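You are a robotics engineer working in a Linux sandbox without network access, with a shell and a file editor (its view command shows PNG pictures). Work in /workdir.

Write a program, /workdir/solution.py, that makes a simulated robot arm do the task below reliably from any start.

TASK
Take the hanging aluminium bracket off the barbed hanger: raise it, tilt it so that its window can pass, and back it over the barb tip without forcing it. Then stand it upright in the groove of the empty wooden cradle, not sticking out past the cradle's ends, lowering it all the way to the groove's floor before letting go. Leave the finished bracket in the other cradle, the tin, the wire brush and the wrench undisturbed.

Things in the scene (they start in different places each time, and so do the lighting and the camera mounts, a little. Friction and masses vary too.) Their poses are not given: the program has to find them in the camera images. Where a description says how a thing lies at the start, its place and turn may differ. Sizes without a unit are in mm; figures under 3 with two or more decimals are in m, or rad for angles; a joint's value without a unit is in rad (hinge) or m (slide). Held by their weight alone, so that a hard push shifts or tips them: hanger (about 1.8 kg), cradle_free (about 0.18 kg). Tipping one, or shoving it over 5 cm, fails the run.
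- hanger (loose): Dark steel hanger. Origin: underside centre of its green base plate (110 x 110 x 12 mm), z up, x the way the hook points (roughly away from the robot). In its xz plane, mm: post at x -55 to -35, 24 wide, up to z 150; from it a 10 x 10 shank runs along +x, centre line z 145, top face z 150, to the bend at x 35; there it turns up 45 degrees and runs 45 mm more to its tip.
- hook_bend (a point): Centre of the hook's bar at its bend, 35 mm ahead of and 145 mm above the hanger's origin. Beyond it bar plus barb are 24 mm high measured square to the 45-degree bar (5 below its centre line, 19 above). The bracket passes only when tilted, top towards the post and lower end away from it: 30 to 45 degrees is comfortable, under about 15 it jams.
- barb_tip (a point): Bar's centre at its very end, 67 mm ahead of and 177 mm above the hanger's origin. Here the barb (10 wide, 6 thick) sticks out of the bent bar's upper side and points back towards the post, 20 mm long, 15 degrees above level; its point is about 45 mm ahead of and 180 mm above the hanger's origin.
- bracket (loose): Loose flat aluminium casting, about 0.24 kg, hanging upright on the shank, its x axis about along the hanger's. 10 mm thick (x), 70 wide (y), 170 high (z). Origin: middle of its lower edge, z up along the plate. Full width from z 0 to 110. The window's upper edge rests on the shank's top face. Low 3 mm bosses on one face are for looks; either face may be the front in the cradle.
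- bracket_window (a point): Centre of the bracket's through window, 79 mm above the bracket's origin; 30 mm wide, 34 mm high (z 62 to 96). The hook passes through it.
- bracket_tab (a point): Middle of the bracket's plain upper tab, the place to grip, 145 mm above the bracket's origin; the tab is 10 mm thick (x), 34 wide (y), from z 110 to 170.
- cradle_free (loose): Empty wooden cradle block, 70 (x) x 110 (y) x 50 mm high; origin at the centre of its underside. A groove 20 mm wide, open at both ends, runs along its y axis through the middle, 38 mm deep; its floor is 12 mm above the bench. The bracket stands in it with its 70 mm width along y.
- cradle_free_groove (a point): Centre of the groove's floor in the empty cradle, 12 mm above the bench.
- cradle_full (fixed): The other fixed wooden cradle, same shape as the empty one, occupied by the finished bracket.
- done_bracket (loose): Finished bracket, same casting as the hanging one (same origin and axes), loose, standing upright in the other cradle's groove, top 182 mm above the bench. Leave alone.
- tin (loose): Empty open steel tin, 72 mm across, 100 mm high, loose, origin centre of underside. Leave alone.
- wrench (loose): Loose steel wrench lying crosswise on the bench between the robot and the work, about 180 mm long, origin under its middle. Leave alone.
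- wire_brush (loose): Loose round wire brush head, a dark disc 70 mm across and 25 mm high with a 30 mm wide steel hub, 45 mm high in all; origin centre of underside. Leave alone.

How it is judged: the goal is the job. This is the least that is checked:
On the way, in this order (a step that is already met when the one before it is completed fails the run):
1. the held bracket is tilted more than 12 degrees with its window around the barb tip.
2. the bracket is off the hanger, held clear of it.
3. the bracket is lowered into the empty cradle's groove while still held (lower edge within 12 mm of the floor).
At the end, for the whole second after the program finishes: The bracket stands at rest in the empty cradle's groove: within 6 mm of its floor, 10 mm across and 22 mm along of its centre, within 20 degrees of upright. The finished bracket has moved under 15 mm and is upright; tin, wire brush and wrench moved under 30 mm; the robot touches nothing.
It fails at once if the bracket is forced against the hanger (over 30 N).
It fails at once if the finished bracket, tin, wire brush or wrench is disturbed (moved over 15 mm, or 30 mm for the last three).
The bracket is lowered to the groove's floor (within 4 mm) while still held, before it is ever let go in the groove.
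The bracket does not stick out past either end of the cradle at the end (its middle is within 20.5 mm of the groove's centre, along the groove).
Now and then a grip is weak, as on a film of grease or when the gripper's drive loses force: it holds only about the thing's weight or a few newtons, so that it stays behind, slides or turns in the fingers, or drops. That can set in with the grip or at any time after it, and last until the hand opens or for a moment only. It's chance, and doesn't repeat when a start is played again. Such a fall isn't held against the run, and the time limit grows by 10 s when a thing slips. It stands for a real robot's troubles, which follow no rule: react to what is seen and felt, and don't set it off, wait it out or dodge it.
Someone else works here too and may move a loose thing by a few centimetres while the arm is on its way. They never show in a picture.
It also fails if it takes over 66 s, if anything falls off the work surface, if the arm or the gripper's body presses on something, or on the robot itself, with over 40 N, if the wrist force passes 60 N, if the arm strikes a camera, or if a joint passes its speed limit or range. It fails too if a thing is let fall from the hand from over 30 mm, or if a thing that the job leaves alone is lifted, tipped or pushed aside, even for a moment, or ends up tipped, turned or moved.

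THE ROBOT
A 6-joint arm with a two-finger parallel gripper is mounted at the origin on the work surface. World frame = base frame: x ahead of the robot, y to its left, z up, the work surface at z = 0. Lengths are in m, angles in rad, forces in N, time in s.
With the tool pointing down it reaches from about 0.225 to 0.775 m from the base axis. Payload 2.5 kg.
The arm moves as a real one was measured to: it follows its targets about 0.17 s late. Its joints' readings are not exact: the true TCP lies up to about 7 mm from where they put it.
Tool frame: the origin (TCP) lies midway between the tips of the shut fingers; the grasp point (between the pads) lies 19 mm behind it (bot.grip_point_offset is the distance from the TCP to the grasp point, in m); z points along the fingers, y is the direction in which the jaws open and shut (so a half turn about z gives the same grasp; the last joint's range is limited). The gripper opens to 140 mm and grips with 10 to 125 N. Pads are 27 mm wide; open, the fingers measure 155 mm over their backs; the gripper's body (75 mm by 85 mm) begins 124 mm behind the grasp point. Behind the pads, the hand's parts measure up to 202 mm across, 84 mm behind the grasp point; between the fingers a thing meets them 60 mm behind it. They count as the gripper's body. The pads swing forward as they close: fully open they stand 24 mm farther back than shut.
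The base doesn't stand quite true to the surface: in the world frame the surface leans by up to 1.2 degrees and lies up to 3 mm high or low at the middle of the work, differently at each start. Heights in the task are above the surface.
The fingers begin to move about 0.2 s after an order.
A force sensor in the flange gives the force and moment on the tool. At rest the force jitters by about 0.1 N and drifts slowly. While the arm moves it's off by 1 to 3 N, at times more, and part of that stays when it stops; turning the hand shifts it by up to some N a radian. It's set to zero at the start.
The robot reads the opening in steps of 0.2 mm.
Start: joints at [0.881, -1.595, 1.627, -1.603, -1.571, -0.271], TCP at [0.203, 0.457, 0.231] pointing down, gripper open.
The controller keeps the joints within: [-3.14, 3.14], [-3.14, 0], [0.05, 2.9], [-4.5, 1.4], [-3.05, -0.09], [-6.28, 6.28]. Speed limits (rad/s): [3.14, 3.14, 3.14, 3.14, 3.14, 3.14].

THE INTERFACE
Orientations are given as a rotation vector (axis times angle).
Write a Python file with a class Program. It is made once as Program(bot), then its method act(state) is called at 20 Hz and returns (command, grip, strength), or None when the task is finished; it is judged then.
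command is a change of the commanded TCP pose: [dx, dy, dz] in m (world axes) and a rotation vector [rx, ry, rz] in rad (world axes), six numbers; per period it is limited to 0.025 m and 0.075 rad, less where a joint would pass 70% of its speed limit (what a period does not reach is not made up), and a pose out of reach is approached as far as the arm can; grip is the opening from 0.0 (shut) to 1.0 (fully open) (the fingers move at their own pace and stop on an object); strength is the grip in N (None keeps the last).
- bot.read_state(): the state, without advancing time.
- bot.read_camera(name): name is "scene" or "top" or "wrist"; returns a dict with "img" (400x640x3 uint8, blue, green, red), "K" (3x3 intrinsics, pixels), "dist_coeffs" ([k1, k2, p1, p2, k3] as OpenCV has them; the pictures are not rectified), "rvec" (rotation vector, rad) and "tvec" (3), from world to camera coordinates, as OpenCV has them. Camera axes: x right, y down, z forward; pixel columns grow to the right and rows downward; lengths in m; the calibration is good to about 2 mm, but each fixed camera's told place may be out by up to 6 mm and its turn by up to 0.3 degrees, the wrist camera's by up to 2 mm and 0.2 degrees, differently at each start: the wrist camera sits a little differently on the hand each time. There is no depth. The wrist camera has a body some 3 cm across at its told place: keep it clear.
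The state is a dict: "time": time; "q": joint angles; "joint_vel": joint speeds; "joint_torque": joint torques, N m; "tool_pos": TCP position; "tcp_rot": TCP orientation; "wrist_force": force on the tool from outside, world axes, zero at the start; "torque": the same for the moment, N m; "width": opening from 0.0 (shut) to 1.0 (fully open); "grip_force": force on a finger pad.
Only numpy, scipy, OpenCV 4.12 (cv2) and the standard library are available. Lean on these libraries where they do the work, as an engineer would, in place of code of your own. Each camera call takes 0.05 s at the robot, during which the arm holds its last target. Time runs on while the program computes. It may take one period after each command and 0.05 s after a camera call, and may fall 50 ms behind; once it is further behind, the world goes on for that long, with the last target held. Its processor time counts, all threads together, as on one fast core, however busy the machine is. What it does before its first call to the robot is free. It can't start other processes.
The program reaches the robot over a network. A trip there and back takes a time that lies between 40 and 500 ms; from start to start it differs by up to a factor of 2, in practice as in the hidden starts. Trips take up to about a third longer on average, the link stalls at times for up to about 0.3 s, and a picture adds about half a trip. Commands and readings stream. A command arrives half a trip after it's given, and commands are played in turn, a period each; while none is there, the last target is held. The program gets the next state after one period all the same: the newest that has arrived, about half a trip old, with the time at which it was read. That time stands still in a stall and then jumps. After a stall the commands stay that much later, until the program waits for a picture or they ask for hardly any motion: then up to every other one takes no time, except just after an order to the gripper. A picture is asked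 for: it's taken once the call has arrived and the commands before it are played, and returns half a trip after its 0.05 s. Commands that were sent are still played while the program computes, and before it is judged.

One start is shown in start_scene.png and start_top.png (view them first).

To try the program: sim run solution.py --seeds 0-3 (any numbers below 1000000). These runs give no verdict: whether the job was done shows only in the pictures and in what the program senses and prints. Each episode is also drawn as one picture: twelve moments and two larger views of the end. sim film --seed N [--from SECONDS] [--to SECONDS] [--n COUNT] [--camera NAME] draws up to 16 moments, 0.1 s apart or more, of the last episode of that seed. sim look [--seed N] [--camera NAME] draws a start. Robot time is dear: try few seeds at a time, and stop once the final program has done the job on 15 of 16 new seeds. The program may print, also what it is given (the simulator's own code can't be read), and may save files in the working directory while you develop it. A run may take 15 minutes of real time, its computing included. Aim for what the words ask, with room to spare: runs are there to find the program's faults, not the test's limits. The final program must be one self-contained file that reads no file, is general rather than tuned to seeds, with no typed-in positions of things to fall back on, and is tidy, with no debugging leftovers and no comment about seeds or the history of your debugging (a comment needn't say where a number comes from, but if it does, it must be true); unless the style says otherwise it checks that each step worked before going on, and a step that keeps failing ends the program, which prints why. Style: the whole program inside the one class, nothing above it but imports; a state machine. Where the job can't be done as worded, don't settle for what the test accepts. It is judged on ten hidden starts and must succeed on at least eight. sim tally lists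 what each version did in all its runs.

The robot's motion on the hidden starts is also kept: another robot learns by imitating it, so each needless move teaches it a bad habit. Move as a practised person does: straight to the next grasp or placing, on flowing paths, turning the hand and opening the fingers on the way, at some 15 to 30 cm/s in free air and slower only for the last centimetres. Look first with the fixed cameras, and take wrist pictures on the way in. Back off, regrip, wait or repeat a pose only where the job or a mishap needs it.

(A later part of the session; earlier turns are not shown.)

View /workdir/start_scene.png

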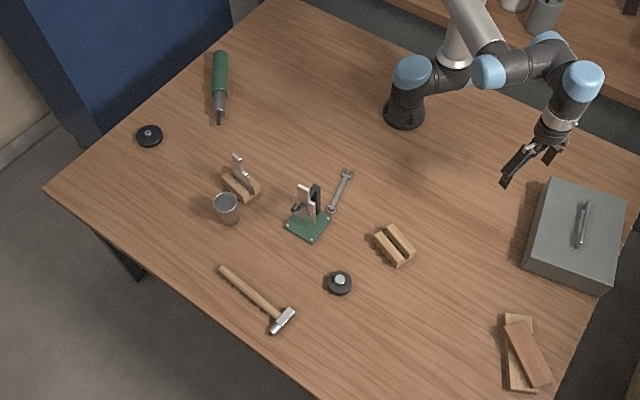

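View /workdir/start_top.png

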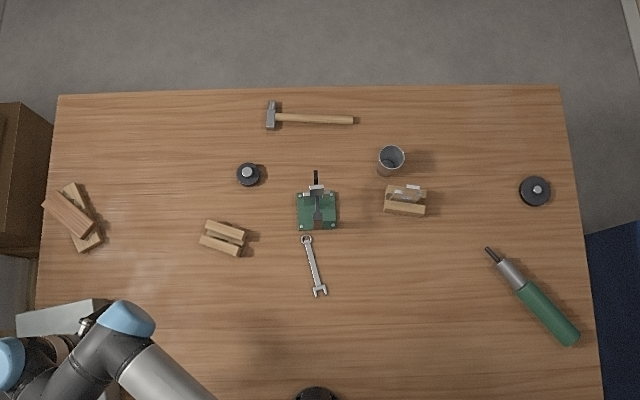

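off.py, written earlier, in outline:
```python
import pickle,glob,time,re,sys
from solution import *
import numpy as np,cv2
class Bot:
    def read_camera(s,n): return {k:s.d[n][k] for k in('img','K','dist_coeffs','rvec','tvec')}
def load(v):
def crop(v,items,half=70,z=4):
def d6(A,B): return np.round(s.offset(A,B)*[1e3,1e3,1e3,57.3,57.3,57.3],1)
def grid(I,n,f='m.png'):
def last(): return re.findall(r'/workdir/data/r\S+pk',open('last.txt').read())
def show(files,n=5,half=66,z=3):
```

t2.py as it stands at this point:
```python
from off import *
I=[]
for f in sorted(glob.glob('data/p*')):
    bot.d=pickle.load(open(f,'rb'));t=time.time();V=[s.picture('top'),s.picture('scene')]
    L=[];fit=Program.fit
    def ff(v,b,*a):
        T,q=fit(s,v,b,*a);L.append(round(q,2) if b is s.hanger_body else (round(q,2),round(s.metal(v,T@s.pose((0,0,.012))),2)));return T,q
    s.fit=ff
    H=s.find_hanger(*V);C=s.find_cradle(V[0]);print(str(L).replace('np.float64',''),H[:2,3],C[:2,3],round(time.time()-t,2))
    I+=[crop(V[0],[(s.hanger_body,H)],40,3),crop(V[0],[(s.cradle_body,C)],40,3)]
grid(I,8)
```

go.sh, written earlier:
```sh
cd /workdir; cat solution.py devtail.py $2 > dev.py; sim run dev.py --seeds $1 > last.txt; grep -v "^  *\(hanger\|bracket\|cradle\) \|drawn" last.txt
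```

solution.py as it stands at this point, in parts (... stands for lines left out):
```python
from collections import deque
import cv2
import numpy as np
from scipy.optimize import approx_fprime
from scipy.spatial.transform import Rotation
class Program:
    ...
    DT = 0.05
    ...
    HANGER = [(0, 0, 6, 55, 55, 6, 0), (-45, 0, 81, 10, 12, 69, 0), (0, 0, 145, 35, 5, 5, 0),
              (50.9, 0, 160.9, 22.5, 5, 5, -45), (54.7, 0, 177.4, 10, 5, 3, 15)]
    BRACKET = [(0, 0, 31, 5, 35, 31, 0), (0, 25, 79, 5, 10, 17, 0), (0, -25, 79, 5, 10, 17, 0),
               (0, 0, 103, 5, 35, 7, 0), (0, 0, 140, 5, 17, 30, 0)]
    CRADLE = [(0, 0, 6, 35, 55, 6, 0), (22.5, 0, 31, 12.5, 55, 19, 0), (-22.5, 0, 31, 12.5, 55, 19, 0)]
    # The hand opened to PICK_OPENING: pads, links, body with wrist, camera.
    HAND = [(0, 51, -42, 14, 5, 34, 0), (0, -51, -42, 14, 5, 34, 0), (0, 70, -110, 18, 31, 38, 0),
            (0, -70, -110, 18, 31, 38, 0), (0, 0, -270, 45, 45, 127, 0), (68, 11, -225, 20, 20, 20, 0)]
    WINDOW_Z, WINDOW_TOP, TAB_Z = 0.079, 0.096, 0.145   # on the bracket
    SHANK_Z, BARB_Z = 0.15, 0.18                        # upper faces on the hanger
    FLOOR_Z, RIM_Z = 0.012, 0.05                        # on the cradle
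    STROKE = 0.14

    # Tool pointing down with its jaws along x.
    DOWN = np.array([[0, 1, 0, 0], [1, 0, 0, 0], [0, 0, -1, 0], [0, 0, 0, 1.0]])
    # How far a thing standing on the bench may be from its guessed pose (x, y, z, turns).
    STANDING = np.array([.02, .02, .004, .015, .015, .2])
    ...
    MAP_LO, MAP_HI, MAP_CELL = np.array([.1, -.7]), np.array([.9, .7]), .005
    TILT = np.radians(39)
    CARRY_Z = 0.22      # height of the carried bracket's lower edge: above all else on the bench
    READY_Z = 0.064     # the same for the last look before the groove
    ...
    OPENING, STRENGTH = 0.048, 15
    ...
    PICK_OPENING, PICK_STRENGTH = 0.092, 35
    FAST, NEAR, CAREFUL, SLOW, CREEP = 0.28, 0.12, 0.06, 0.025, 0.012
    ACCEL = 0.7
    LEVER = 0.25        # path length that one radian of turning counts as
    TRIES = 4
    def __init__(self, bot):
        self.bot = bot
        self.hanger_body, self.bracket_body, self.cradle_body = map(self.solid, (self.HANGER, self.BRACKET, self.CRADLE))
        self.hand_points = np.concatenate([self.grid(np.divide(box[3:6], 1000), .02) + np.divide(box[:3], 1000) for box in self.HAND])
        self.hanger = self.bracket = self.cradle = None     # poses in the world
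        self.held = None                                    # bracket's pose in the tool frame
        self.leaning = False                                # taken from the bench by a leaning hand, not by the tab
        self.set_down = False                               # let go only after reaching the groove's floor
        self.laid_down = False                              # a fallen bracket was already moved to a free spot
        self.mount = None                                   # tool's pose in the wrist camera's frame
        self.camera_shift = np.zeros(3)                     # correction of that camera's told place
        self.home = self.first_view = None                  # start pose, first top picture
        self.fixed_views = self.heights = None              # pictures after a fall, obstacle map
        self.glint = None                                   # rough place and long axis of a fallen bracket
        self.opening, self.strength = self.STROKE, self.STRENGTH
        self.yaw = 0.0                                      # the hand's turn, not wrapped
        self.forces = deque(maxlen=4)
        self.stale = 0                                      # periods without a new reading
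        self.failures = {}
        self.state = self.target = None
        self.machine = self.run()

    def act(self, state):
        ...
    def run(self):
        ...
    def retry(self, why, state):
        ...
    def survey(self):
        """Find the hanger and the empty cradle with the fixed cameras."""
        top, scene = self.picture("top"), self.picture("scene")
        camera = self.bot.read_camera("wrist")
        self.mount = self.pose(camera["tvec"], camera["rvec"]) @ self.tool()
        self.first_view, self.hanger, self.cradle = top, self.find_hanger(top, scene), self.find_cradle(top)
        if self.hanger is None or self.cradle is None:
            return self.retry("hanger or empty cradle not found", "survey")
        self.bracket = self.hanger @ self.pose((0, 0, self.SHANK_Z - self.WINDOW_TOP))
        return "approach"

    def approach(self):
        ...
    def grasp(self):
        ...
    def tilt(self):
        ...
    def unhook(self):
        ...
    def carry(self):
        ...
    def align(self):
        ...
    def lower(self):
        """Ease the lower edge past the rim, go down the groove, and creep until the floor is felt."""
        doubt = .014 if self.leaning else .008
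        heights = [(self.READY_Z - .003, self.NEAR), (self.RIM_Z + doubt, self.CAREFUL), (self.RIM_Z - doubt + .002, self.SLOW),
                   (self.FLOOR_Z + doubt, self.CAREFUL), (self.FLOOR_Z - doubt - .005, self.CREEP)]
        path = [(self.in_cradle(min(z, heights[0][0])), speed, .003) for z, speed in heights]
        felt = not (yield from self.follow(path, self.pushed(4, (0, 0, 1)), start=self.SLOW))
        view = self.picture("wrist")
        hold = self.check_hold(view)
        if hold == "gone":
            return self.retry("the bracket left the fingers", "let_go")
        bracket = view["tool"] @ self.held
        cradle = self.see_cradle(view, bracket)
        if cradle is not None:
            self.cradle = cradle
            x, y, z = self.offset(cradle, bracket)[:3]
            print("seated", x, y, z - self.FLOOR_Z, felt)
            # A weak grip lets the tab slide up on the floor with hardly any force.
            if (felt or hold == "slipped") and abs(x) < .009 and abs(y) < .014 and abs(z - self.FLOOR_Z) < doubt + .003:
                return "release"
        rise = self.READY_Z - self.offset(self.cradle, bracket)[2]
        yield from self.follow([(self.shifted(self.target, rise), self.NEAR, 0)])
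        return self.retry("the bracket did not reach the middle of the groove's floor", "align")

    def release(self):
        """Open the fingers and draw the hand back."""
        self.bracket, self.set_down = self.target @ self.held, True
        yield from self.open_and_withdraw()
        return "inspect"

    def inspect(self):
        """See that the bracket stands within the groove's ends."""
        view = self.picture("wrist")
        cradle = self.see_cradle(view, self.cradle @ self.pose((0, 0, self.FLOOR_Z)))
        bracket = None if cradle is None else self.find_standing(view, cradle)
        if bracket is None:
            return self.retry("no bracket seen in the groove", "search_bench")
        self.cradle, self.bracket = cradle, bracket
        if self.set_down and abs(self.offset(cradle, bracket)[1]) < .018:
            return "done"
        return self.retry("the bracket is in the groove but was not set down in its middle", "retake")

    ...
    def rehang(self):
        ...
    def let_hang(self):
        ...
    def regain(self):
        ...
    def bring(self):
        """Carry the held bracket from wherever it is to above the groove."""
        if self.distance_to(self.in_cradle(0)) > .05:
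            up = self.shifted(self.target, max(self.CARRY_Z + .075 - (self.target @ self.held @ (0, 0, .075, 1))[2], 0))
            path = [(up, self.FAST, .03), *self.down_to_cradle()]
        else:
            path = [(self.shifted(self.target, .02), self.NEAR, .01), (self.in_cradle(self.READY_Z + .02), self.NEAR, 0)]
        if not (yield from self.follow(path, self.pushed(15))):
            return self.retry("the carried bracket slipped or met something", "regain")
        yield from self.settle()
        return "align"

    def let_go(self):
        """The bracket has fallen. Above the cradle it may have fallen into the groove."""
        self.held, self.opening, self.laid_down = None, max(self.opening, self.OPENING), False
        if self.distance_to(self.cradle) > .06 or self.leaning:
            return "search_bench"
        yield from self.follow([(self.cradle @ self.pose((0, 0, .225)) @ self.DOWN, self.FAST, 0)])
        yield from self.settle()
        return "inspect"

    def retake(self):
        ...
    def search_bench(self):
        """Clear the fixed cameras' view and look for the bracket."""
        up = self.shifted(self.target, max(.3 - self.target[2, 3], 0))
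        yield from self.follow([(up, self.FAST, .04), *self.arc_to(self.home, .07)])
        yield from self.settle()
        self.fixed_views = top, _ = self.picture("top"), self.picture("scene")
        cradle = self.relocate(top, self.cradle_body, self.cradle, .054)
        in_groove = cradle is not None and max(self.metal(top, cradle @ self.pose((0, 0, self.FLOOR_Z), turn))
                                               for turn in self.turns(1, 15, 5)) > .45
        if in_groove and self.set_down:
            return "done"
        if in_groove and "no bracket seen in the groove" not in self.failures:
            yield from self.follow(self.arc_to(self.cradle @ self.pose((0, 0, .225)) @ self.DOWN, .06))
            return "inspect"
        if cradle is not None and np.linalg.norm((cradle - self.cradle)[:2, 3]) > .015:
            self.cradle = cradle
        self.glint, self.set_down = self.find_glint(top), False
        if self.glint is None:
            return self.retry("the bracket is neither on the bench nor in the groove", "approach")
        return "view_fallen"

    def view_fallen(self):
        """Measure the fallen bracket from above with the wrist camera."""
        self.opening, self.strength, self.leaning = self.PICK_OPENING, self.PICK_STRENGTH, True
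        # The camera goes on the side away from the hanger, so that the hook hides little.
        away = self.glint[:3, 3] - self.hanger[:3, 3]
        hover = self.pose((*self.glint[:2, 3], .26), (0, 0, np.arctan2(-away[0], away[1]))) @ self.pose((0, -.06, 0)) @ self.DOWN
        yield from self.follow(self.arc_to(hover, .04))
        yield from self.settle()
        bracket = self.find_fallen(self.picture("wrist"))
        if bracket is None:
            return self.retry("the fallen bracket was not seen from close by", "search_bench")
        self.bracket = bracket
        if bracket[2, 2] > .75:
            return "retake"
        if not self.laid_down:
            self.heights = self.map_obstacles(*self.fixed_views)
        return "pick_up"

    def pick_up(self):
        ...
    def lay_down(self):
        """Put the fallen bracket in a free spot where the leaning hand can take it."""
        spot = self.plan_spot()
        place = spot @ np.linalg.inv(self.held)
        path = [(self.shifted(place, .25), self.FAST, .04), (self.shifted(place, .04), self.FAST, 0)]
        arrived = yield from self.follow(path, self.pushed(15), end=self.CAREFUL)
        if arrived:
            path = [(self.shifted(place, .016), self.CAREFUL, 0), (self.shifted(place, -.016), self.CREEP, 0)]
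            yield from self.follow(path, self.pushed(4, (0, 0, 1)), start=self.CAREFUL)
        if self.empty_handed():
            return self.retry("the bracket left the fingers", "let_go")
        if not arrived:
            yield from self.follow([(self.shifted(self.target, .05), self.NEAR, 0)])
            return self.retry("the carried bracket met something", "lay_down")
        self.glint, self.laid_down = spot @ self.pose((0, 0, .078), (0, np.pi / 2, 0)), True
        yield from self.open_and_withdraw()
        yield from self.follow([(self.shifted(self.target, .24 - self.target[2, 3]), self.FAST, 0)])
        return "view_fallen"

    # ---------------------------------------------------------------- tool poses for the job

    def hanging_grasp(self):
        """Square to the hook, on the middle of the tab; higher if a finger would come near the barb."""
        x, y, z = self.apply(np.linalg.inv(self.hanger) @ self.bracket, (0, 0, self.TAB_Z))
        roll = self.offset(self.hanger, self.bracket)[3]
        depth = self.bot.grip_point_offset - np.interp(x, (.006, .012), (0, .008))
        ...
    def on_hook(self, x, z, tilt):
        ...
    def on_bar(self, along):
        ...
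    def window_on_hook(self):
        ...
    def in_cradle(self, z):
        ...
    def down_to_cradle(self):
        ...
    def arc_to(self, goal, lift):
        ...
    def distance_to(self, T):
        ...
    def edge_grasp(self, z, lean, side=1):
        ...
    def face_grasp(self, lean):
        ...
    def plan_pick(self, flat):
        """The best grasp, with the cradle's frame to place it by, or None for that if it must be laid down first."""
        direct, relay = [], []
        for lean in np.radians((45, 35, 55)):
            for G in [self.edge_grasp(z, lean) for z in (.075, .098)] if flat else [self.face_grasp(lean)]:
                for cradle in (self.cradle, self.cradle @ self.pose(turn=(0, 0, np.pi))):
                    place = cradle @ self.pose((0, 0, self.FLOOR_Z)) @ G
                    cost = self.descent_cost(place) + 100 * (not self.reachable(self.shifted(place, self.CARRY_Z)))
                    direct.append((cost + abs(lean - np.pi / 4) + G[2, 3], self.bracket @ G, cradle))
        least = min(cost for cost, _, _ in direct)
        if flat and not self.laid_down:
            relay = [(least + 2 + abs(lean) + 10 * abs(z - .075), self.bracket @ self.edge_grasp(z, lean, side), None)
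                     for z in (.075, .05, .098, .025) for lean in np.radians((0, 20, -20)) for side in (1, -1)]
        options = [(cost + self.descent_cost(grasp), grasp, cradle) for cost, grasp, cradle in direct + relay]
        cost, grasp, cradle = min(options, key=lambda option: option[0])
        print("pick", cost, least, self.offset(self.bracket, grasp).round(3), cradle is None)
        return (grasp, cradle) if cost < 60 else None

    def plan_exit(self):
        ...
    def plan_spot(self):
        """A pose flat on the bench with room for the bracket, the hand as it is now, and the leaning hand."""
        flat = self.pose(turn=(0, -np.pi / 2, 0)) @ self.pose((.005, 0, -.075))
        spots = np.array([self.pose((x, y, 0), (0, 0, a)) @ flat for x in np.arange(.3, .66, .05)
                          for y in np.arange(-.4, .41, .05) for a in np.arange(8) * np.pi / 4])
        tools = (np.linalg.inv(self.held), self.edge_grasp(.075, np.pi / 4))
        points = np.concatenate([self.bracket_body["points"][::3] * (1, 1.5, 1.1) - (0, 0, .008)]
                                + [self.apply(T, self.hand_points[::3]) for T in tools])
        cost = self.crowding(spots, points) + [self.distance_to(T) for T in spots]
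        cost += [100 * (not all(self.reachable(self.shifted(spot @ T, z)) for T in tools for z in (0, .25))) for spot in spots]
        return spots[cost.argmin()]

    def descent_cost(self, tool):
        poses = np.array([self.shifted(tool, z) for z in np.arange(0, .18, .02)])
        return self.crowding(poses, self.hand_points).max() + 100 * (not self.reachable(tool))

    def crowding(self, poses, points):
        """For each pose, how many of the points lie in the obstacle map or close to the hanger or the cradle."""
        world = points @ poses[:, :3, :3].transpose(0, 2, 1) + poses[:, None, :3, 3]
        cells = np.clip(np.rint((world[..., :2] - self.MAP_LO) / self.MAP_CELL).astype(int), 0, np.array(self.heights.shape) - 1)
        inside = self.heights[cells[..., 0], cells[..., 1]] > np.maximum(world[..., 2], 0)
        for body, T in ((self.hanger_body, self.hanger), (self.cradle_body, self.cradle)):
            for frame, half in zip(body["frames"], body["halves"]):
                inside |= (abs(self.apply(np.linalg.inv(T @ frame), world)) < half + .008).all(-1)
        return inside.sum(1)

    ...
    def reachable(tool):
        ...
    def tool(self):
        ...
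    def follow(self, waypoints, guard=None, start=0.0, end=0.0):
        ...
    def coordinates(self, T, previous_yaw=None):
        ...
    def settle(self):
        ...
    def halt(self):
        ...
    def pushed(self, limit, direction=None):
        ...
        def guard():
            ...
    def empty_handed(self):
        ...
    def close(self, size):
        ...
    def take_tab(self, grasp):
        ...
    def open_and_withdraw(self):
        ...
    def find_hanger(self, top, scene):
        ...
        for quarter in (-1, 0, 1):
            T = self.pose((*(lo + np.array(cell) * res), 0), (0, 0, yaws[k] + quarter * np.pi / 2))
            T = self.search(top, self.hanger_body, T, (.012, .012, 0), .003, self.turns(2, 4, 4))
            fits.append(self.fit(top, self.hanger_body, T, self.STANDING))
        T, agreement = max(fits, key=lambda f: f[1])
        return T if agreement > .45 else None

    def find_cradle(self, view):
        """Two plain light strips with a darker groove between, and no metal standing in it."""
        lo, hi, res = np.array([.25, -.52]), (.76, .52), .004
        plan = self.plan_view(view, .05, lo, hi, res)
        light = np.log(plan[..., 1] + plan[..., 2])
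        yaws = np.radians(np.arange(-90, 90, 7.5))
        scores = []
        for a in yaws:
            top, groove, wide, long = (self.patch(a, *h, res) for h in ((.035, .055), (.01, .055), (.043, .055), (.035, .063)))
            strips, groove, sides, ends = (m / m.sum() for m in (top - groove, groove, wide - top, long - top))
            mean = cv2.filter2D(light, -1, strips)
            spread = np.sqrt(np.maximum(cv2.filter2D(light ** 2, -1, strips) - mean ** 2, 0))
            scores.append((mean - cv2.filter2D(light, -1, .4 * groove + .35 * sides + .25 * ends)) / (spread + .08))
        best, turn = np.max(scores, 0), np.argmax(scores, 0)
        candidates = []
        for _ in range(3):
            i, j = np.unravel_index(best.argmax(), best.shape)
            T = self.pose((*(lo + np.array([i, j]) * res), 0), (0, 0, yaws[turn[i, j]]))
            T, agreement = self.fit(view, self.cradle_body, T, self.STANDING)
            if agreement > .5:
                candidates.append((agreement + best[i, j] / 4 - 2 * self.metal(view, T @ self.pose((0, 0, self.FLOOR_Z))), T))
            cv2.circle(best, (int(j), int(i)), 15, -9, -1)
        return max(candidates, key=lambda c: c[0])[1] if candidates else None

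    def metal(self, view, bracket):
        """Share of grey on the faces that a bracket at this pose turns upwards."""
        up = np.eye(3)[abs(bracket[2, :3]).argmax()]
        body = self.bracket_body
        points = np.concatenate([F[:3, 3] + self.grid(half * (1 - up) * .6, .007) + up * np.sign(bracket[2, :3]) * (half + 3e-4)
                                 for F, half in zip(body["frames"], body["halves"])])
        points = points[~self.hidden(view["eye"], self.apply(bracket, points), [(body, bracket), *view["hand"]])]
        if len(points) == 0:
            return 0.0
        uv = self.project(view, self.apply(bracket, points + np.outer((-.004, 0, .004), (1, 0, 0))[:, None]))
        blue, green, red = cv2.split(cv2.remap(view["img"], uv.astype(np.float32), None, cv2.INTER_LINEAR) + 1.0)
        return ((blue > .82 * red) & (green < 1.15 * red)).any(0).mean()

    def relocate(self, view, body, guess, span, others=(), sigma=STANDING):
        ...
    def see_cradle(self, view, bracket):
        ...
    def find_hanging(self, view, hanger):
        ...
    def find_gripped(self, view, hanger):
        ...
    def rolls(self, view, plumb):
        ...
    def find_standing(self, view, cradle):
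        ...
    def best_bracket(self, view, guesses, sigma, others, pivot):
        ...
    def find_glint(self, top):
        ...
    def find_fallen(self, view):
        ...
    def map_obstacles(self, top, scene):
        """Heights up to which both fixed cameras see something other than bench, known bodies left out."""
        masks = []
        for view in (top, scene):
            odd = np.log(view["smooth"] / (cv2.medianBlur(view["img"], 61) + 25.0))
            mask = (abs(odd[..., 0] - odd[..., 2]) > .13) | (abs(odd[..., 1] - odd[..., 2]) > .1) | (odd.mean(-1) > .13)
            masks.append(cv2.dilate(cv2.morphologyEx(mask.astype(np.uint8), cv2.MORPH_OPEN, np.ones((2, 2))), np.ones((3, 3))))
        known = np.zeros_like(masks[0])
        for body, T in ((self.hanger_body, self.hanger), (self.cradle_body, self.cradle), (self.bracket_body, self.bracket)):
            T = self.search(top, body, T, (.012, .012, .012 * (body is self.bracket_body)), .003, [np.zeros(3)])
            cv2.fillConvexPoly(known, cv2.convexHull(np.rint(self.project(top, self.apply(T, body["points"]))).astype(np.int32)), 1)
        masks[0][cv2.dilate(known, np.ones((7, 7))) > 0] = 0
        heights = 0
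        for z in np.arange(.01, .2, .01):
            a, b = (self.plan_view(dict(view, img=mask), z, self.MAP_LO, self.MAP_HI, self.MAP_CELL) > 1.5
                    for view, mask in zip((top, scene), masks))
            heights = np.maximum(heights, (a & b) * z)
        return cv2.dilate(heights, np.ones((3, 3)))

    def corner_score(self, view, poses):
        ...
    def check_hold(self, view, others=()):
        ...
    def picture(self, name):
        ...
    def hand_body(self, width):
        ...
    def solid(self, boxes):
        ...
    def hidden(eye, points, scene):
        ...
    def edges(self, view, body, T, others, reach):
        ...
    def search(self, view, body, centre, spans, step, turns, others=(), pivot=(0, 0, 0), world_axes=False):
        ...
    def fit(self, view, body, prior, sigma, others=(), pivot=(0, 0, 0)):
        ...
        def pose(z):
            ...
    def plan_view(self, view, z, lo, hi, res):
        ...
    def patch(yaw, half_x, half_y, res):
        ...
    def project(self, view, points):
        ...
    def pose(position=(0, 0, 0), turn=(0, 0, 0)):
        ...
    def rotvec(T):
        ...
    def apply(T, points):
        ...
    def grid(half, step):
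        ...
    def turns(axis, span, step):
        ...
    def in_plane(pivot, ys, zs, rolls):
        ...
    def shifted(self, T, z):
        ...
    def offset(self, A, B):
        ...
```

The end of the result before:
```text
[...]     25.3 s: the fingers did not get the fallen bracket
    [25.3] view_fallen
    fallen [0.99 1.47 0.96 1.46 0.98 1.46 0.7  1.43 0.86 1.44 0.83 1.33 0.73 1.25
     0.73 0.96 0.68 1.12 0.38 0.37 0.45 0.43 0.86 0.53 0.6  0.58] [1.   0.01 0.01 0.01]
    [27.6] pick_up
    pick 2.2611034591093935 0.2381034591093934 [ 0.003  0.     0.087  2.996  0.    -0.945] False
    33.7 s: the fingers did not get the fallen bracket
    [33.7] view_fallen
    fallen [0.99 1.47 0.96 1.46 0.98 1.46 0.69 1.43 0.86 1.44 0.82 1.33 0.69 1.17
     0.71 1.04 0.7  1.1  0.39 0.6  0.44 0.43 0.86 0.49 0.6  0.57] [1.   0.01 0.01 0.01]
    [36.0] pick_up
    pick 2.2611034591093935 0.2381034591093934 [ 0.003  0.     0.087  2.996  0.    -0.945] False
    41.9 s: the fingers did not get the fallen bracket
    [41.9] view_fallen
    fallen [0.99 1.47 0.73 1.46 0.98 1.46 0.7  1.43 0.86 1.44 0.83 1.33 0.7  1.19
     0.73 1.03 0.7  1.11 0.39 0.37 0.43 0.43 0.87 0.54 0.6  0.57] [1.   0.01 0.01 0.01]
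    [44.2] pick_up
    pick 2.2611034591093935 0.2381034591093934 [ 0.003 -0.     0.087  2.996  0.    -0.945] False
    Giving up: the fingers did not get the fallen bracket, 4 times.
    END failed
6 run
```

```bash
cd /workdir; cat > t9.py <<'E'
from off import *
def full(p):
    im=p['img'].copy();F={}
    for n,T,q in p['fits']:
        if q>F.get(n,(0,0))[0]:F[n]=(q,T)
    for n,(q,T) in F.items():
        b=getattr(s,n+'_body');w=s.apply(T,b['points'])
        for u in s.project(p,w[~s.hidden(p['eye'],w,[(b,T)])]):cv2.circle(im,(int(round(u[0])),int(round(u[1]))),0,(0,0,255),-1)
    cv2.putText(im,'%s %.1f %s'%(p['state'],p['time'],[round(float(x[0]),2) for x in F.values()]),(5,20),0,.6,(255,255,255),2);return im
def tr(f,a,b,k=1):
    for st,T,n,o,h in [x for x in pickle.load(open(f,'rb'))[0] if a<x[0]['time']<b][::k]:print('%.2f'%st['time'],n,st['tool_pos']*1000,(T[:3,3]-st['tool_pos'])*1000,st['wrist_force'],'%.1f %.1f %.0f'%(st['width']*140,st['grip_force'],o*1000))
def pics(f,*ts):
    P=[p for p in pickle.load(open(f,'rb'))[1] if p['name']=='wrist'];return [full(min(P,key=lambda p:abs(p['time']-t))) for t in ts]
E
python3 -c "
from t9 import *
L=last();grid(pics(L[1],51.3,54.5)+pics(L[3],49.1,50.5,51,53.8)+pics(L[4],35.7,53.9)+pics(L[5],19.4),3)
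tr(L[4],39.8,43.3,2);print();tr(L[5],21.8,24.6,2)
for f,t in((L[4],35.7),(L[5],19.4)):
  p=min(pickle.load(open(f,'rb'))[1],key=lambda p:abs(p['time']-t));print(max(p['fits'],key=lambda x:x[2])[1]*1000)
"
```

View /workdir/m.png

```text
39.85 pick_up [ 594.06 -407.26   45.44] [ -0.01   0.03 -16.67] [0.47 0.62 0.38] 92.0 0.0 92
39.95 pick_up [ 594.06 -407.26   39.51] [ -0.01   0.03 -15.56] [0.06 1.31 0.2 ] 92.0 0.0 92
40.05 pick_up [ 594.06 -407.26   33.58] [ -0.01   0.03 -11.01] [0.05 0.64 0.11] 92.0 0.0 92
40.15 pick_up [ 594.02 -407.21   28.08] [ 0.03 -0.01 -6.7 ] [ 0.53  0.17 -0.63] 92.0 0.0 92
40.25 pick_up [ 594.02 -407.18   24.58] [ 0.04 -0.05 -4.38] [-0.13  1.14  0.12] 92.0 0.0 92
40.35 pick_up [ 594.03 -407.22   22.65] [ 0.02 -0.01 -3.65] [ 0.22  0.6  -0.03] 92.0 0.0 92
40.45 pick_up [ 594.05 -407.23   21.24] [ 0.01  0.01 -3.42] [0.5  1.   0.12] 92.0 0.0 92
40.55 pick_up [ 594.05 -407.23   19.99] [ 0.01  0.   -3.35] [0.22 0.66 0.12] 92.0 0.0 92
40.65 pick_up [ 594.05 -407.23   18.77] [ 0.01  0.01 -3.33] [ 0.56  0.55 -0.05] 92.0 0.0 92
40.75 pick_up [ 594.06 -407.22   17.59] [-0.01 -0.   -3.33] [0.48 0.49 0.08] 92.0 0.0 92
40.85 pick_up [ 594.05 -407.24   16.4 ] [ 0.    0.01 -3.32] [0.38 0.59 0.01] 92.0 0.0 92
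40.95 pick_up [ 594.04 -407.23   15.2 ] [ 0.01  0.   -3.31] [ 0.67  0.97 -0.11] 92.0 0.0 92
41.05 pick_up [ 594.05 -407.23   14.03] [ 0.    0.01 -3.33] [0.41 1.04 0.44] 92.0 0.0 92
41.15 pick_up [ 594.05 -407.23   12.84] [ 0.    0.01 -3.33] [ 0.49  0.83 -0.18] 92.0 0.0 92
41.25 pick_up [ 594.07 -407.24   11.67] [-0.02  0.01 -3.34] [0.22 0.75 1.04] 92.0 0.7 92
41.35 pick_up [ 594.3  -407.39   11.04] [-0.4  -0.18  0.77] [-3.66  2.5   9.34] 92.0 4.9 92
41.45 pick_up [ 594.47 -407.52   10.74] [-2.27 -1.73  4.2 ] [-7.04  4.04 15.26] 92.0 7.9 92
41.55 pick_up [ 594.16 -407.46   11.37] [-2.25 -2.07  4.09] [-0.52  2.92  3.49] 92.0 1.9 0
41.65 pick_up [ 593.19 -408.2    12.84] [-1.28 -1.33  2.62] [ 0.62  0.51 -0.43] 92.0 0.0 0
41.75 pick_up [ 592.4  -409.13   14.54] [-0.48 -0.41  0.93] [ 0.26  0.26 -0.68] 92.0 0.0 0
41.85 pick_up [ 592.07 -409.45   15.2 ] [-0.16 -0.08  0.26] [ 0.35  0.6  -0.09] 87.9 0.0 0
41.94 pick_up [ 592.11 -409.58   15.57] [-0.2   0.04 -0.11] [1.34 3.51 3.61] 67.5 36.5 0
42.05 pick_up [ 592.1  -409.65   15.68] [-0.19  0.12  0.64] [1.5  0.41 0.85] 67.5 36.0 0
42.29 pick_up [ 592.06 -409.65   15.64] [-0.14  0.12  6.03] [1.18 0.41 0.46] 67.5 36.1 0
42.38 pick_up [ 591.89 -409.54   15.83] [ 0.02  0.   11.7 ] [ 0.34  0.66 -2.92] 67.5 35.9 0
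42.49 pick_up [ 591.71 -409.37   18.51] [ 0.2  -0.16 14.88] [ 0.62  1.3  -3.44] 67.4 35.7 0
42.59 pick_up [ 591.76 -409.42   23.16] [ 0.15 -0.11 17.48] [ 0.51  0.94 -2.85] 67.4 35.8 0
42.69 pick_up [ 591.77 -409.46   28.54] [ 0.15 -0.08 24.85] [ 0.46  0.38 -2.79] 67.2 35.7 0
42.79 pick_up [ 591.76 -409.42   34.8 ] [ 0.15 -0.11 37.32] [ 0.61  0.37 -4.12] 67.2 35.7 0
42.89 pick_up [ 591.74 -409.38   44.17] [ 0.17 -0.15 53.27] [ 1.05  0.28 -3.31] 66.7 35.5 0
42.99 pick_up [ 591.87 -409.54   58.68] [ 0.04  0.01 66.08] [ 0.45  0.7  -0.93] 31.1 0.0 0
43.09 pick_up [ 591.95 -409.65   78.85] [-0.02  0.08 39.71] [ 0.61  0.82 -1.36] 0.3 0.0 0
43.19 pick_up [ 592.07 -409.89  103.58] [ -0.12   0.23 -24.73] [-0.05  0.25 -1.67] 0.0 0.0 0
43.29 search_bench [ 592.62 -410.74  119.19] [ -0.67   1.08 -35.24] [0.68 0.48 5.11] 0.0 0.0 48

21.81 pick_up [536.05 -56.3  259.75] [ 7.07 -9.41  0.25] [-1.37 -2.79  1.05] 92.0 0.0 92
21.88 pick_up [537.74 -58.8  259.78] [  7.92 -10.66   0.22] [-1.52 -3.05  1.17] 92.0 0.0 92
22.01 pick_up [541.13 -63.77 259.81] [ 6.92 -9.17  0.19] [-1.04 -3.11  1.43] 92.0 0.0 92
22.11 pick_up [543.67 -67.49 259.85] [ 6.22 -8.15 -2.46] [-1.16 -3.16  1.28] 92.0 0.0 92
22.20 pick_up [545.97 -70.72 259.75] [  4.95  -6.42 -12.39] [-1.35 -2.7   1.63] 92.0 0.0 92
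22.30 pick_up [548.29 -73.71 258.06] [  2.97  -3.93 -29.18] [-0.78 -1.9   2.38] 92.0 0.0 92
22.40 pick_up [550.05 -75.81 251.52] [  1.21  -1.83 -48.31] [-0.8  -2.5   2.94] 92.0 0.0 92
22.51 pick_up [551.2  -76.99 236.61] [  0.05  -0.65 -61.19] [-0.49 -2.61  2.95] 92.0 0.0 92
22.61 pick_up [551.73 -77.41 215.42] [ -0.47  -0.24 -67.78] [-0.54 -3.29  1.88] 92.0 0.0 92
22.71 pick_up [551.91 -77.55 189.94] [ -0.66  -0.09 -69.94] [-1.57 -2.63  1.55] 92.0 0.0 92
22.81 pick_up [551.96 -77.61 162.87] [ -0.7   -0.03 -66.06] [-1.54 -1.44  2.57] 92.0 0.0 92
22.91 pick_up [551.91 -77.62 135.58] [ -0.65  -0.02 -54.89] [-1.   -2.62  1.7 ] 92.0 0.0 92
23.01 pick_up [551.67 -77.62 110.81] [ -0.42  -0.02 -39.74] [-1.34 -1.76  1.41] 92.0 0.0 92
23.11 pick_up [551.44 -77.62  91.52] [ -0.18  -0.02 -26.38] [-1.45 -2.47  1.05] 92.0 0.0 92
23.20 pick_up [551.27 -77.63  79.18] [ -0.01  -0.01 -19.98] [-1.52 -2.13  1.34] 92.0 0.0 92
23.30 pick_up [551.24 -77.64  70.26] [  0.02  -0.01 -16.99] [-2.2  -2.04  1.15] 92.0 0.0 92
23.41 pick_up [551.26 -77.63  62.88] [ -0.01  -0.01 -15.54] [-1.32 -1.86  1.97] 92.0 0.0 92
23.51 pick_up [551.28 -77.63  56.7 ] [ -0.02  -0.02 -15.3 ] [-1.26 -2.47  1.8 ] 92.0 0.0 92
23.61 pick_up [551.57 -77.85  51.57] [0.01 0.55 3.09] [ 6.12  5.33 28.86] 92.0 10.8 92
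23.71 pick_up [552.11 -77.85  50.32] [1.21 2.68 7.04] [ 7.41  6.18 34.08] 92.0 12.8 92
23.81 pick_up [552.25 -77.32  52.65] [1.36 2.51 5.16] [ 1.67 -3.42  1.23] 92.0 1.2 92
23.91 pick_up [552.64 -76.1   55.34] [0.97 1.29 2.46] [-1.57 -2.18  1.68] 92.0 0.0 92
24.01 pick_up [553.32 -75.25  56.99] [0.29 0.43 0.81] [-1.86 -2.26  1.58] 92.0 0.0 92
24.11 pick_up [553.52 -74.95  57.55] [0.09 0.13 0.25] [-1.5  -2.54  1.59] 92.0 0.0 92
24.21 pick_up [553.59 -74.86  57.74] [-0.04 -0.03  5.37] [-1.76 -2.65  1.59] 92.0 0.0 92
24.31 pick_up [553.53 -74.84  58.19] [-0.08 -0.17 13.3 ] [-1.64 -2.35  1.06] 92.0 0.0 92
24.41 pick_up [553.48 -74.88  61.17] [-0.23 -0.35 26.81] [-1.73 -2.18  1.22] 92.0 0.0 92
24.50 pick_up [553.36 -74.98  67.06] [-0.37 -0.58 44.16] [-1.23 -2.18  0.01] 92.0 0.0 92
[[  -4.08 -706.46 -707.74  654.41]
 [   3.36  707.73 -706.47 -346.99]
 [ 999.99   -5.26   -0.51   14.93]
 [   0.      0.      0.   1000.  ]]
[[ -14.37  768.13  640.13  495.89]
 [   4.85 -640.13  768.25 -144.17]
 [ 999.89   14.14    5.47    7.12]
 [   0.      0.      0.   1000.  ]]
```

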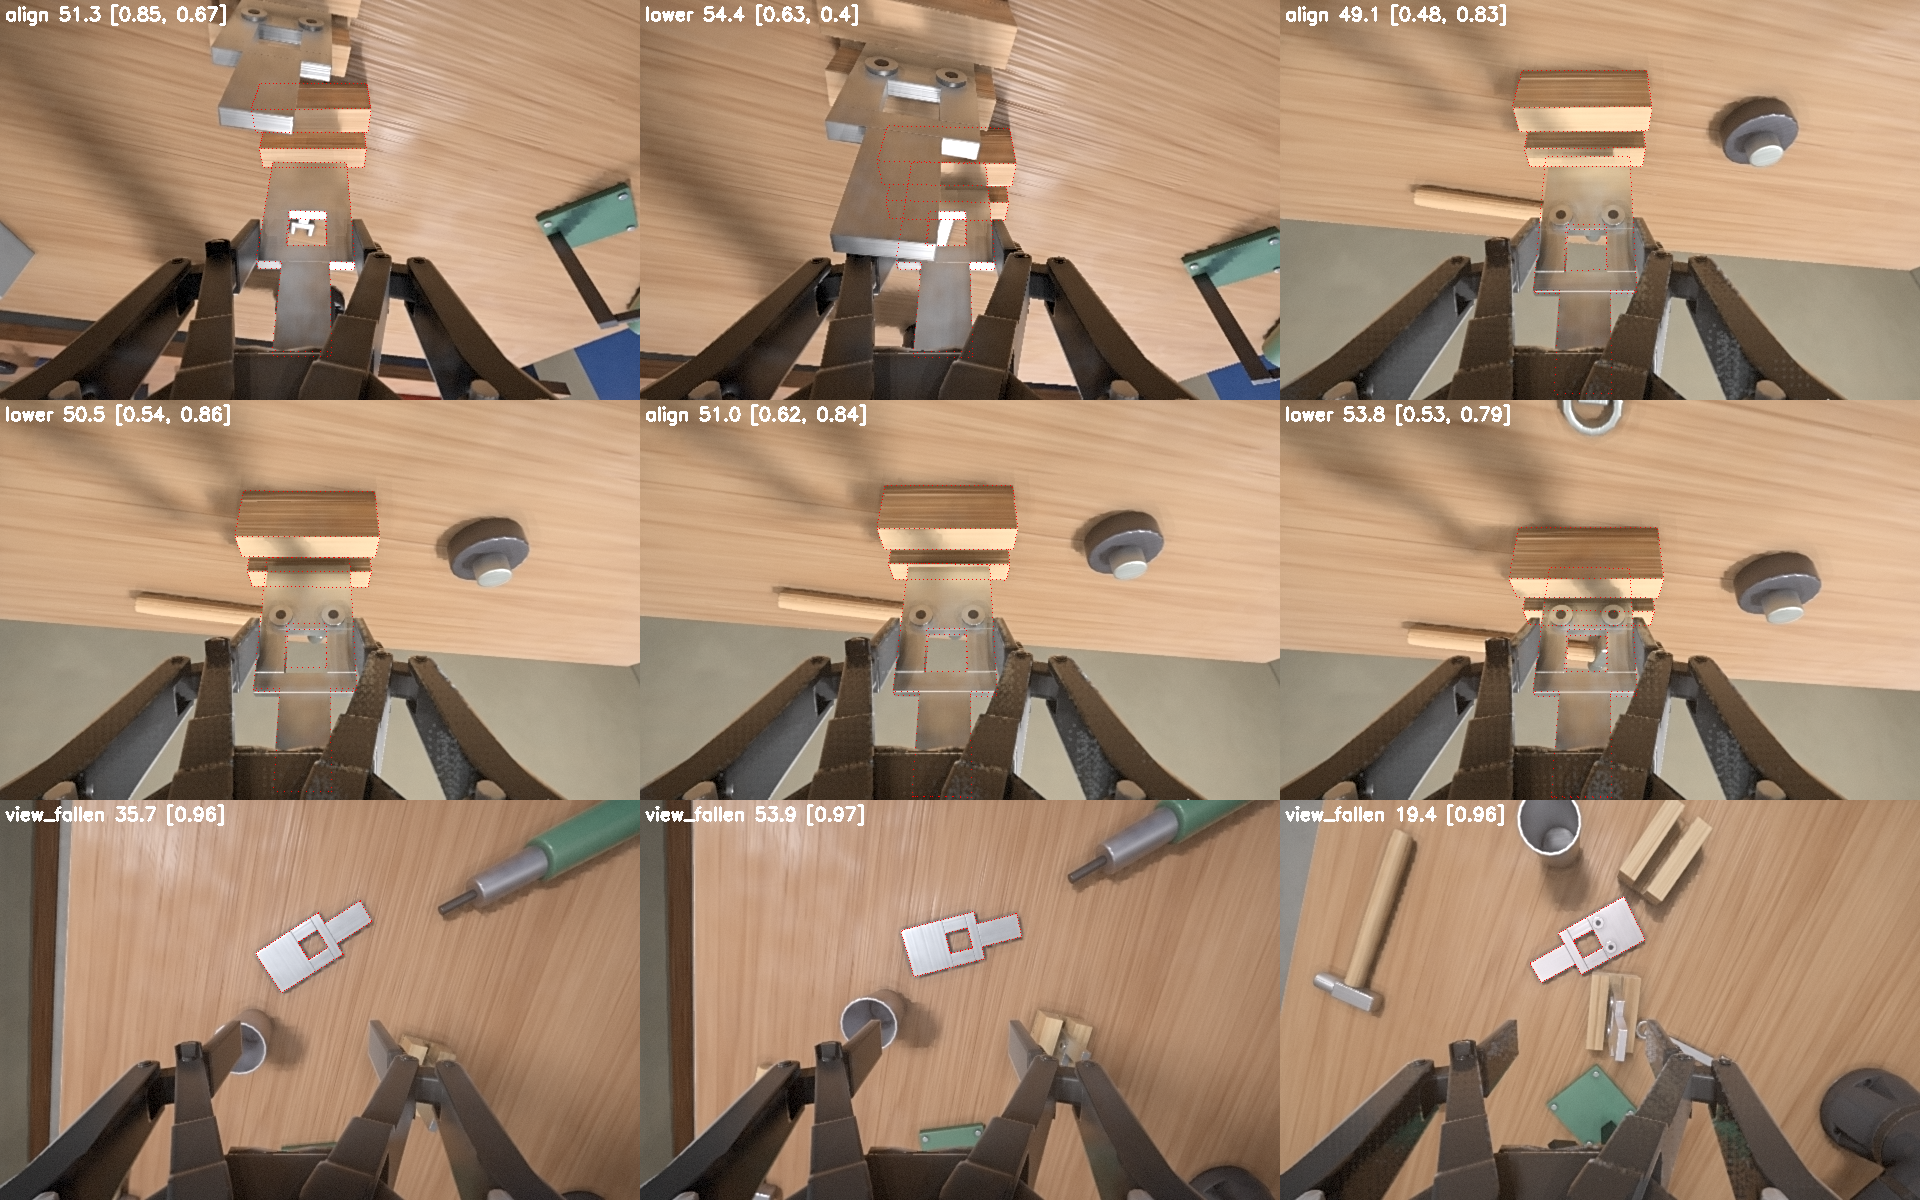

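```bash
cd /workdir; python3 - <<'E'
s=open('/workdir/solution.py').read()
def rep(a,b):
    global s
    assert s.count(a)==1,(a,s.count(a));s=s.replace(a,b)
def between(a,b,new):
    global s
    i=s.index(a);j=s.index(b,i);s=s[:i]+new+s[j:]
rep("0.092, 35","0.092, 55")
between("        cradle = self.see_cradle(view, bracket)\n        if cradle is not None:","        rise =",'''        cradle = self.see_cradle(view, bracket)
        if cradle is not None:
            self.cradle = cradle
        x, y, z = self.offset(self.cradle, bracket)[:3]
        print("seated", x, y, z - self.FLOOR_Z, felt)
        # A weak grip lets the tab slide up on the floor with hardly any force.
        if (felt or hold == "slipped") and abs(x) < .009 and abs(y) < .014 and abs(z - self.FLOOR_Z) < doubt + .003:
            return "release"
''')
rep("        rise = self.READY_Z - self.offset(self.cradle, bracket)[2]\n        yield from self.follow([(self.shifted(self.target, rise), self.NEAR, 0)])","        yield from self.follow([(self.shifted(self.target, self.READY_Z - z), self.NEAR, 0)])")
rep('''        bracket = None if cradle is None else self.find_standing(view, cradle)
''','''        cradle = self.cradle if cradle is None else cradle
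        bracket = self.find_standing(view, cradle)
''')
rep("        self.bracket, self.set_down = self.target @ self.held, True\n","        self.set_down = True\n")
rep('''        self.first_view, self.hanger, self.cradle = top, self.find_hanger(top, scene), self.find_cradle(top)
''','''        cradles = self.find_cradles(top, 3)
        self.first_view, self.hanger = top, self.find_hanger(top, scene)
        self.cradle = next((T for T, occupied in cradles if not occupied), None)
''')
rep('''    def find_cradle(self, view):
        """Two plain light strips with a darker groove between, and no metal standing in it."""''','''    def find_cradles(self, view, count):
        """Pairs of plain light strips with a groove between, best first, and whether metal stands in each."""''')
between("        candidates = []\n        for _ in range(3)","    def metal(",'''        found = []
        for _ in range(count):
            i, j = np.unravel_index(best.argmax(), best.shape)
            T = self.pose((*(lo + np.array([i, j]) * res), 0), (0, 0, yaws[turn[i, j]]))
            T = self.search(view, self.cradle_body, T, (.006, .012, 0), .003, self.turns(2, 4, 4))
            T, agreement = self.fit(view, self.cradle_body, T, self.STANDING)
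            if agreement > .5:
                found.append((agreement + best[i, j] / 4, T, self.occupied(view, T)))
            cv2.circle(best, (int(j), int(i)), 15, -9, -1)
        return [f[1:] for f in sorted(found, key=lambda f: -f[0])]

    def occupied(self, view, cradle):
        return max(self.metal(view, cradle @ self.pose((0, 0, self.FLOOR_Z), turn)) for turn in self.turns(1, 15, 5)) > .4

''')
between("        in_groove = cradle is not None and max(","        if in_groove and self.set_down","        in_groove = cradle is not None and self.occupied(top, cradle)\n")
rep('''        if not self.laid_down:
            self.heights = self.map_obstacles(*self.fixed_views)
''','''        self.map_obstacles(*self.fixed_views)
''')
rep('''        """Heights up to which both fixed cameras see something other than bench, known bodies left out."""
''','''        """List the known bodies, and map the heights up to which both cameras see anything else."""
        self.bodies = [(self.hanger_body, self.hanger), (self.cradle_body, self.cradle)]
        for T, occupied in self.find_cradles(self.first_view, 6):
            if occupied:
                self.bodies += [(self.cradle_body, T), (self.bracket_body, T @ self.pose((0, 0, self.FLOOR_Z)))]
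''')
rep("for body, T in ((self.hanger_body, self.hanger), (self.cradle_body, self.cradle), (self.bracket_body, self.bracket)):","for body, T in self.bodies + [(self.bracket_body, self.bracket)]:")
rep("        return cv2.dilate(heights, np.ones((3, 3)))","        self.heights = cv2.dilate(heights, np.ones((3, 3)))")
rep("        for body, T in ((self.hanger_body, self.hanger), (self.cradle_body, self.cradle)):\n","        for body, T in self.bodies:\n")
rep("or close to the hanger or the cradle.","or close to a known body.")
rep("world)) < half + .008)","world)) < half + .01)")
rep("        self.fixed_views = self.heights = None              # pictures after a fall, obstacle map\n","        self.fixed_views = None                             # pictures taken after a fall\n        self.bodies = self.heights = None                   # obstacles: known bodies, and a map of the rest\n        self.blocked = []                                   # grasps of a fallen bracket that failed\n")
rep('''            yield from self.settle()
            yield from self.follow([(above, self.FAST, 0)])
''','''            self.blocked.append(grasp)
            yield from self.settle()
            yield from self.follow([(above, self.FAST, 0)])
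''')
rep("        return self.crowding(poses, self.hand_points).max() + 100 * (not self.reachable(tool))","        tried = any(np.abs(tool - T).max() < .1 and np.abs(tool - T)[:3, 3].max() < .012 for T in self.blocked)\n        return self.crowding(poses, self.hand_points).max() + 30 * tried + 100 * (not self.reachable(tool))")
rep("for z in (.075, .098)] if flat","for z in (self.BALANCE_Z, .085)] if flat")
rep("abs(lean - np.pi / 4) + G[2, 3]","abs(lean - np.pi / 4) + 20 * G[2, 3]")
rep("10 * abs(z - .075), self.bracket","10 * abs(z - self.BALANCE_Z), self.bracket")
rep("for z in (.075, .05, .098, .025)","for z in (self.BALANCE_Z, .05, .098, .025)")
rep("self.pose((.005, 0, -.075))","self.pose((.005, 0, -self.BALANCE_Z))");rep("self.edge_grasp(.075, np.pi / 4)","self.edge_grasp(self.BALANCE_Z, np.pi / 4)")
rep("    SHANK_Z, BARB_Z","    BALANCE_Z = 0.072                                   # its centre of mass\n    SHANK_Z, BARB_Z")
rep("[self.distance_to(T) for T in spots]","[self.distance_to(T) + np.linalg.norm((T - self.cradle)[:2, 3]) - .2 * T[:3, 2] @ heading for T in spots]")
rep("        tools = (np.linalg","        heading = (self.target @ self.held)[:3, 2]\n        tools = (np.linalg")
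between("        self.glint, self.laid_down = spot","    # ---------------------------------------------------------------- tool poses",'''        self.bracket, self.laid_down = self.shifted(spot, (self.target - place)[2, 3]), True
        self.glint = spot @ self.pose((0, 0, self.BALANCE_Z), (0, np.pi / 2, 0))
        yield from self.open_and_withdraw()
        yield from self.follow([(self.shifted(self.target, .22 - self.target[2, 3]), self.FAST, 0)])
        return "pick_up"

''')
rep("        self.map_obstacles(*self.fixed_views)\n","        if not self.laid_down:\n            self.map_obstacles(*self.fixed_views)\n")
open('/workdir/solution.py','w').write(s)
E
cat > t2.py <<'E'
from off import *
V=[]
for f in sorted(glob.glob('data/p*')):
    bot.d=pickle.load(open(f,'rb'));V.append(s.picture('top'))
for v in V:
    print([(T[:2,3].round(2).tolist(),bool(o)) for T,o in s.find_cradles(v,6)])
E
OMP_NUM_THREADS=1 python3 t2.py
cat > drop3.py <<'E'
Dev=Program
class Program(Dev):
    t0=None;tt=None
    def act(s,st):
        r=super().act(st)
        if r is None:return r
        if s.name=='tilt' and s.t0 is None:
            k=int(abs(s.hanger[1,3])*1e3)%4
            s.t0=st['time']+[0,1.,2.05,2.35][k];s.tt=[1.,.35,.3,.3][k];s.w=.0104;print('slip at',s.t0,k)
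        if s.t0 and s.t0<=st['time']<s.t0+s.tt:return r[0],s.w/.14,r[2]
        return r
E
bash go.sh 14-15 drop.py | grep -v "best\|window\|survey\|data/r\|printed\|^     \|fallen \["; bash go.sh 22-26 drop3.py | grep -v "survey\|data/r\|printed\|^     \|fallen \["
```

```text
[([0.67, 0.05], False), ([0.48, -0.19], True)]
[([0.48, 0.03], False), ([0.48, 0.25], True)]
[([0.69, -0.02], False), ([0.53, 0.19], True)]
[([0.57, 0.26], False), ([0.42, -0.09], True)]
[([0.55, -0.31], False)]
[([0.54, -0.09], False), ([0.58, -0.32], True)]
[([0.54, 0.31], False), ([0.49, 0.1], True)]
[([0.55, 0.12], False), ([0.51, 0.37], True), ([0.56, 0.08], False)]
[([0.47, -0.2], False), ([0.71, -0.11], True)]
[([0.49, 0.15], False)]
[([0.63, 0.08], False), ([0.61, 0.3], True)]
[([0.44, 0.11], False), ([0.54, 0.16], True)]
[([0.65, 0.03], False)]
[([0.68, 0.1], False), ([0.52, -0.31], True)]
[([0.43, 0.33], False), ([0.39, -0.24], True)]
[([0.48, -0.23], False), ([0.47, -0.0], True)]
seed 14: ran (28.42 s, 1.36 s of it while the program computed)
  peaks (forces smoothed over 0.04 s; joint_speed as a share of its limit): {'wrist_N': 19.56, 'joint_speed': 0.43}
    [0.0] approach
    [3.3] grasp
    [4.8] tilt
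    [6.3] unhook
    [7.4] carry
    drop at 7.912706935703841
    9.0 s: the carried bracket slipped or met something
    [9.0] regain
    [9.0] let_go
    [9.0] search_bench
    glint [ 97  98 283]
    [12.4] view_fallen
    [16.0] retake
    [20.3] bring
    [23.9] align
    [23.9] lower
    seated 0.0011128394836432132 0.0009278684846902308 0.0027763476330218764 True
    [25.7] release
    [26.8] inspect
    END done
seed 15: stopped at 28.54 s: the force at the wrist passed 60 N (28.54 s, 2.23 s of it while the program computed)
  peaks (forces smoothed over 0.04 s; joint_speed as a share of its limit): {'wrist_N': 61.96, 'joint_speed': 0.42}
    [0.0] approach
    [2.5] grasp
    [3.9] tilt
    [5.4] unhook
    [6.4] carry
    drop at 8.21771183547902
    9.4 s: the carried bracket slipped or met something
    [9.4] regain
    [9.4] let_go
    [10.8] inspect
    10.8 s: no bracket seen in the groove
    [10.8] search_bench
    glint [   0  276 2287]
    [15.1] view_fallen
    [19.5] pick_up
    pick 55.20500945379751 1.3859436033986412 [-0.005  0.     0.035  1.802 -0.    -2.573] True
2 run
seed 22: ran (14.09 s, 0.33 s of it while the program computed)
  peaks (forces smoothed over 0.04 s; joint_speed as a share of its limit): {'wrist_N': 11.72, 'joint_speed': 0.54}
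    [0.0] approach
    best [1.06]
    [2.7] grasp
    best [0.8]
    [4.1] tilt
    slip at 5.0917 1
    window [ 0.1 -0.  -0.9] 1.33
    [5.5] unhook
    [7.0] carry
    [9.3] align
    window [ 0.1 -0.2 -1.7] 1.63
    [9.3] lower
    window [ 0.  -0.  -1.7] 2.04
    seated 0.0005955720644726936 -0.0007376813113689484 0.00030498317550268356 True
    [11.4] release
    [12.5] inspect
    best [ 0.92 -0.57  0.79 -0.66  0.33  0.21  0.29 -0.83  0.33]
    END done
seed 23: ran (18.82 s, 0.41 s of it while the program computed)
  peaks (forces smoothed over 0.04 s; joint_speed as a share of its limit): {'wrist_N': 13.35, 'joint_speed': 0.45}; upsets: ['cradle_free was moved 27 mm at 13.9 s']
    [0.0] approach
    best [0.89]
    [2.4] grasp
    best [0.97]
    [3.7] tilt
    slip at 3.7417 0
    window [-0.6 -0.1 -7.9] 1.54
    5.2 s: the bracket slipped on the hook
    [5.2] rehang
    window [-0.2 -0.5 -0.5] 2.07
    [6.5] let_hang
    [7.4] approach
    best [ 1.07  0.83  0.83  0.28 -0.8   0.3 ]
    [7.6] grasp
    best [0.94 0.49 0.7 ]
    [9.2] tilt
    window [-0.3  0.2  1.2] 1.82
    [10.6] unhook
    [11.7] carry
    [14.1] align
    window [-0.1 -0.2 -1.2] 1.54
    [14.1] lower
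    window [-0.2  0.  -0.8] 2.21
    seated 0.0010567172317262896 -4.173501284349124e-05 0.001734971436215647 True
    [16.2] release
    [17.3] inspect
    best [ 1.1   0.68  0.83  0.32  0.36  0.26  0.32 -0.65 -0.73]
    END done
seed 24: ran (14.13 s, 0.29 s of it while the program computed)
  peaks (forces smoothed over 0.04 s; joint_speed as a share of its limit): {'wrist_N': 14.63, 'joint_speed': 0.5}; upsets: ['cradle_free was moved 35 mm at 8.9 s']
    [0.0] approach
    best [0.83]
    [2.1] grasp
    best [0.73]
    [3.5] tilt
    slip at 4.5167 1
    window [ 0.6 -0.5  0.2] 1.46
    [5.0] unhook
    [6.1] carry
    [9.1] align
    window [0.1 0.7 0.1] 2.02
    [9.1] lower
    window [ 0.3  2.1 -0.3] 1.68
    seated 0.0010344843856728292 4.133721429031012e-06 -0.0019156152775987156 True
    [11.6] release
    [12.6] inspect
    best [ 0.86  0.75  0.79  0.31  0.27  0.3   0.29 -0.78  0.15]
    END done
seed 25: ran (20.47 s, 0.41 s of it while the program computed)
  peaks (forces smoothed over 0.04 s; joint_speed as a share of its limit): {'wrist_N': 16.45, 'joint_speed': 0.5}
    [0.0] approach
    best [1.21]
    [3.7] grasp
    best [0.88]
    [5.2] tilt
    slip at 5.15 0
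    window [ -0.5   0.4 -10.8] 1.55
    6.6 s: the bracket slipped on the hook
    [6.6] rehang
    window [-0.4 -0.2 -0.3] 2.21
    [8.0] let_hang
    [9.1] approach
    best [ 1.03 -0.32  0.82  0.38 -0.44  0.42]
    [9.3] grasp
    best [0.89 0.49 0.56]
    [11.0] tilt
    window [-0.4  0.2  1.1] 1.84
    [12.4] unhook
    [13.5] carry
    [15.6] align
    window [ 0.4 -0.1 -0.1] 1.79
    [15.6] lower
    window [ 0.2  0.4 -0.5] 1.86
    seated 0.0005746586271788701 -0.0005977407830258519 -0.0020431287035913293 True
    [17.8] release
    [18.9] inspect
    best [ 0.94  0.38  0.82  0.26  0.19  0.2  -0.77 -0.73  0.24]
    END done
seed 26: ran (15.67 s, 0.3 s of it while the program computed)
  peaks (forces smoothed over 0.04 s; joint_speed as a share of its limit): {'wrist_N': 25.01, 'joint_speed': 0.54}
    [0.0] approach
    best [1.03]
    [3.5] grasp
    best [0.89]
    [5.0] tilt
    slip at 5.975 1
    window [-0.1  0.7 -0.9] 2.0
    [6.5] unhook
    [7.6] carry
    [11.0] align
    window [ 0.  -0.2 -0.7] 1.75
    [11.0] lower
    window [ 0.1  0.8 -1. ] 2.45
    seated 0.0005434396001605668 -0.002289184890633844 0.0017139546577771905 True
    [12.9] release
    [14.1] inspect
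    best [ 0.98  0.69  0.43  0.24 -0.68  0.23  0.26 -0.66 -0.75]
    END done
5 run
```

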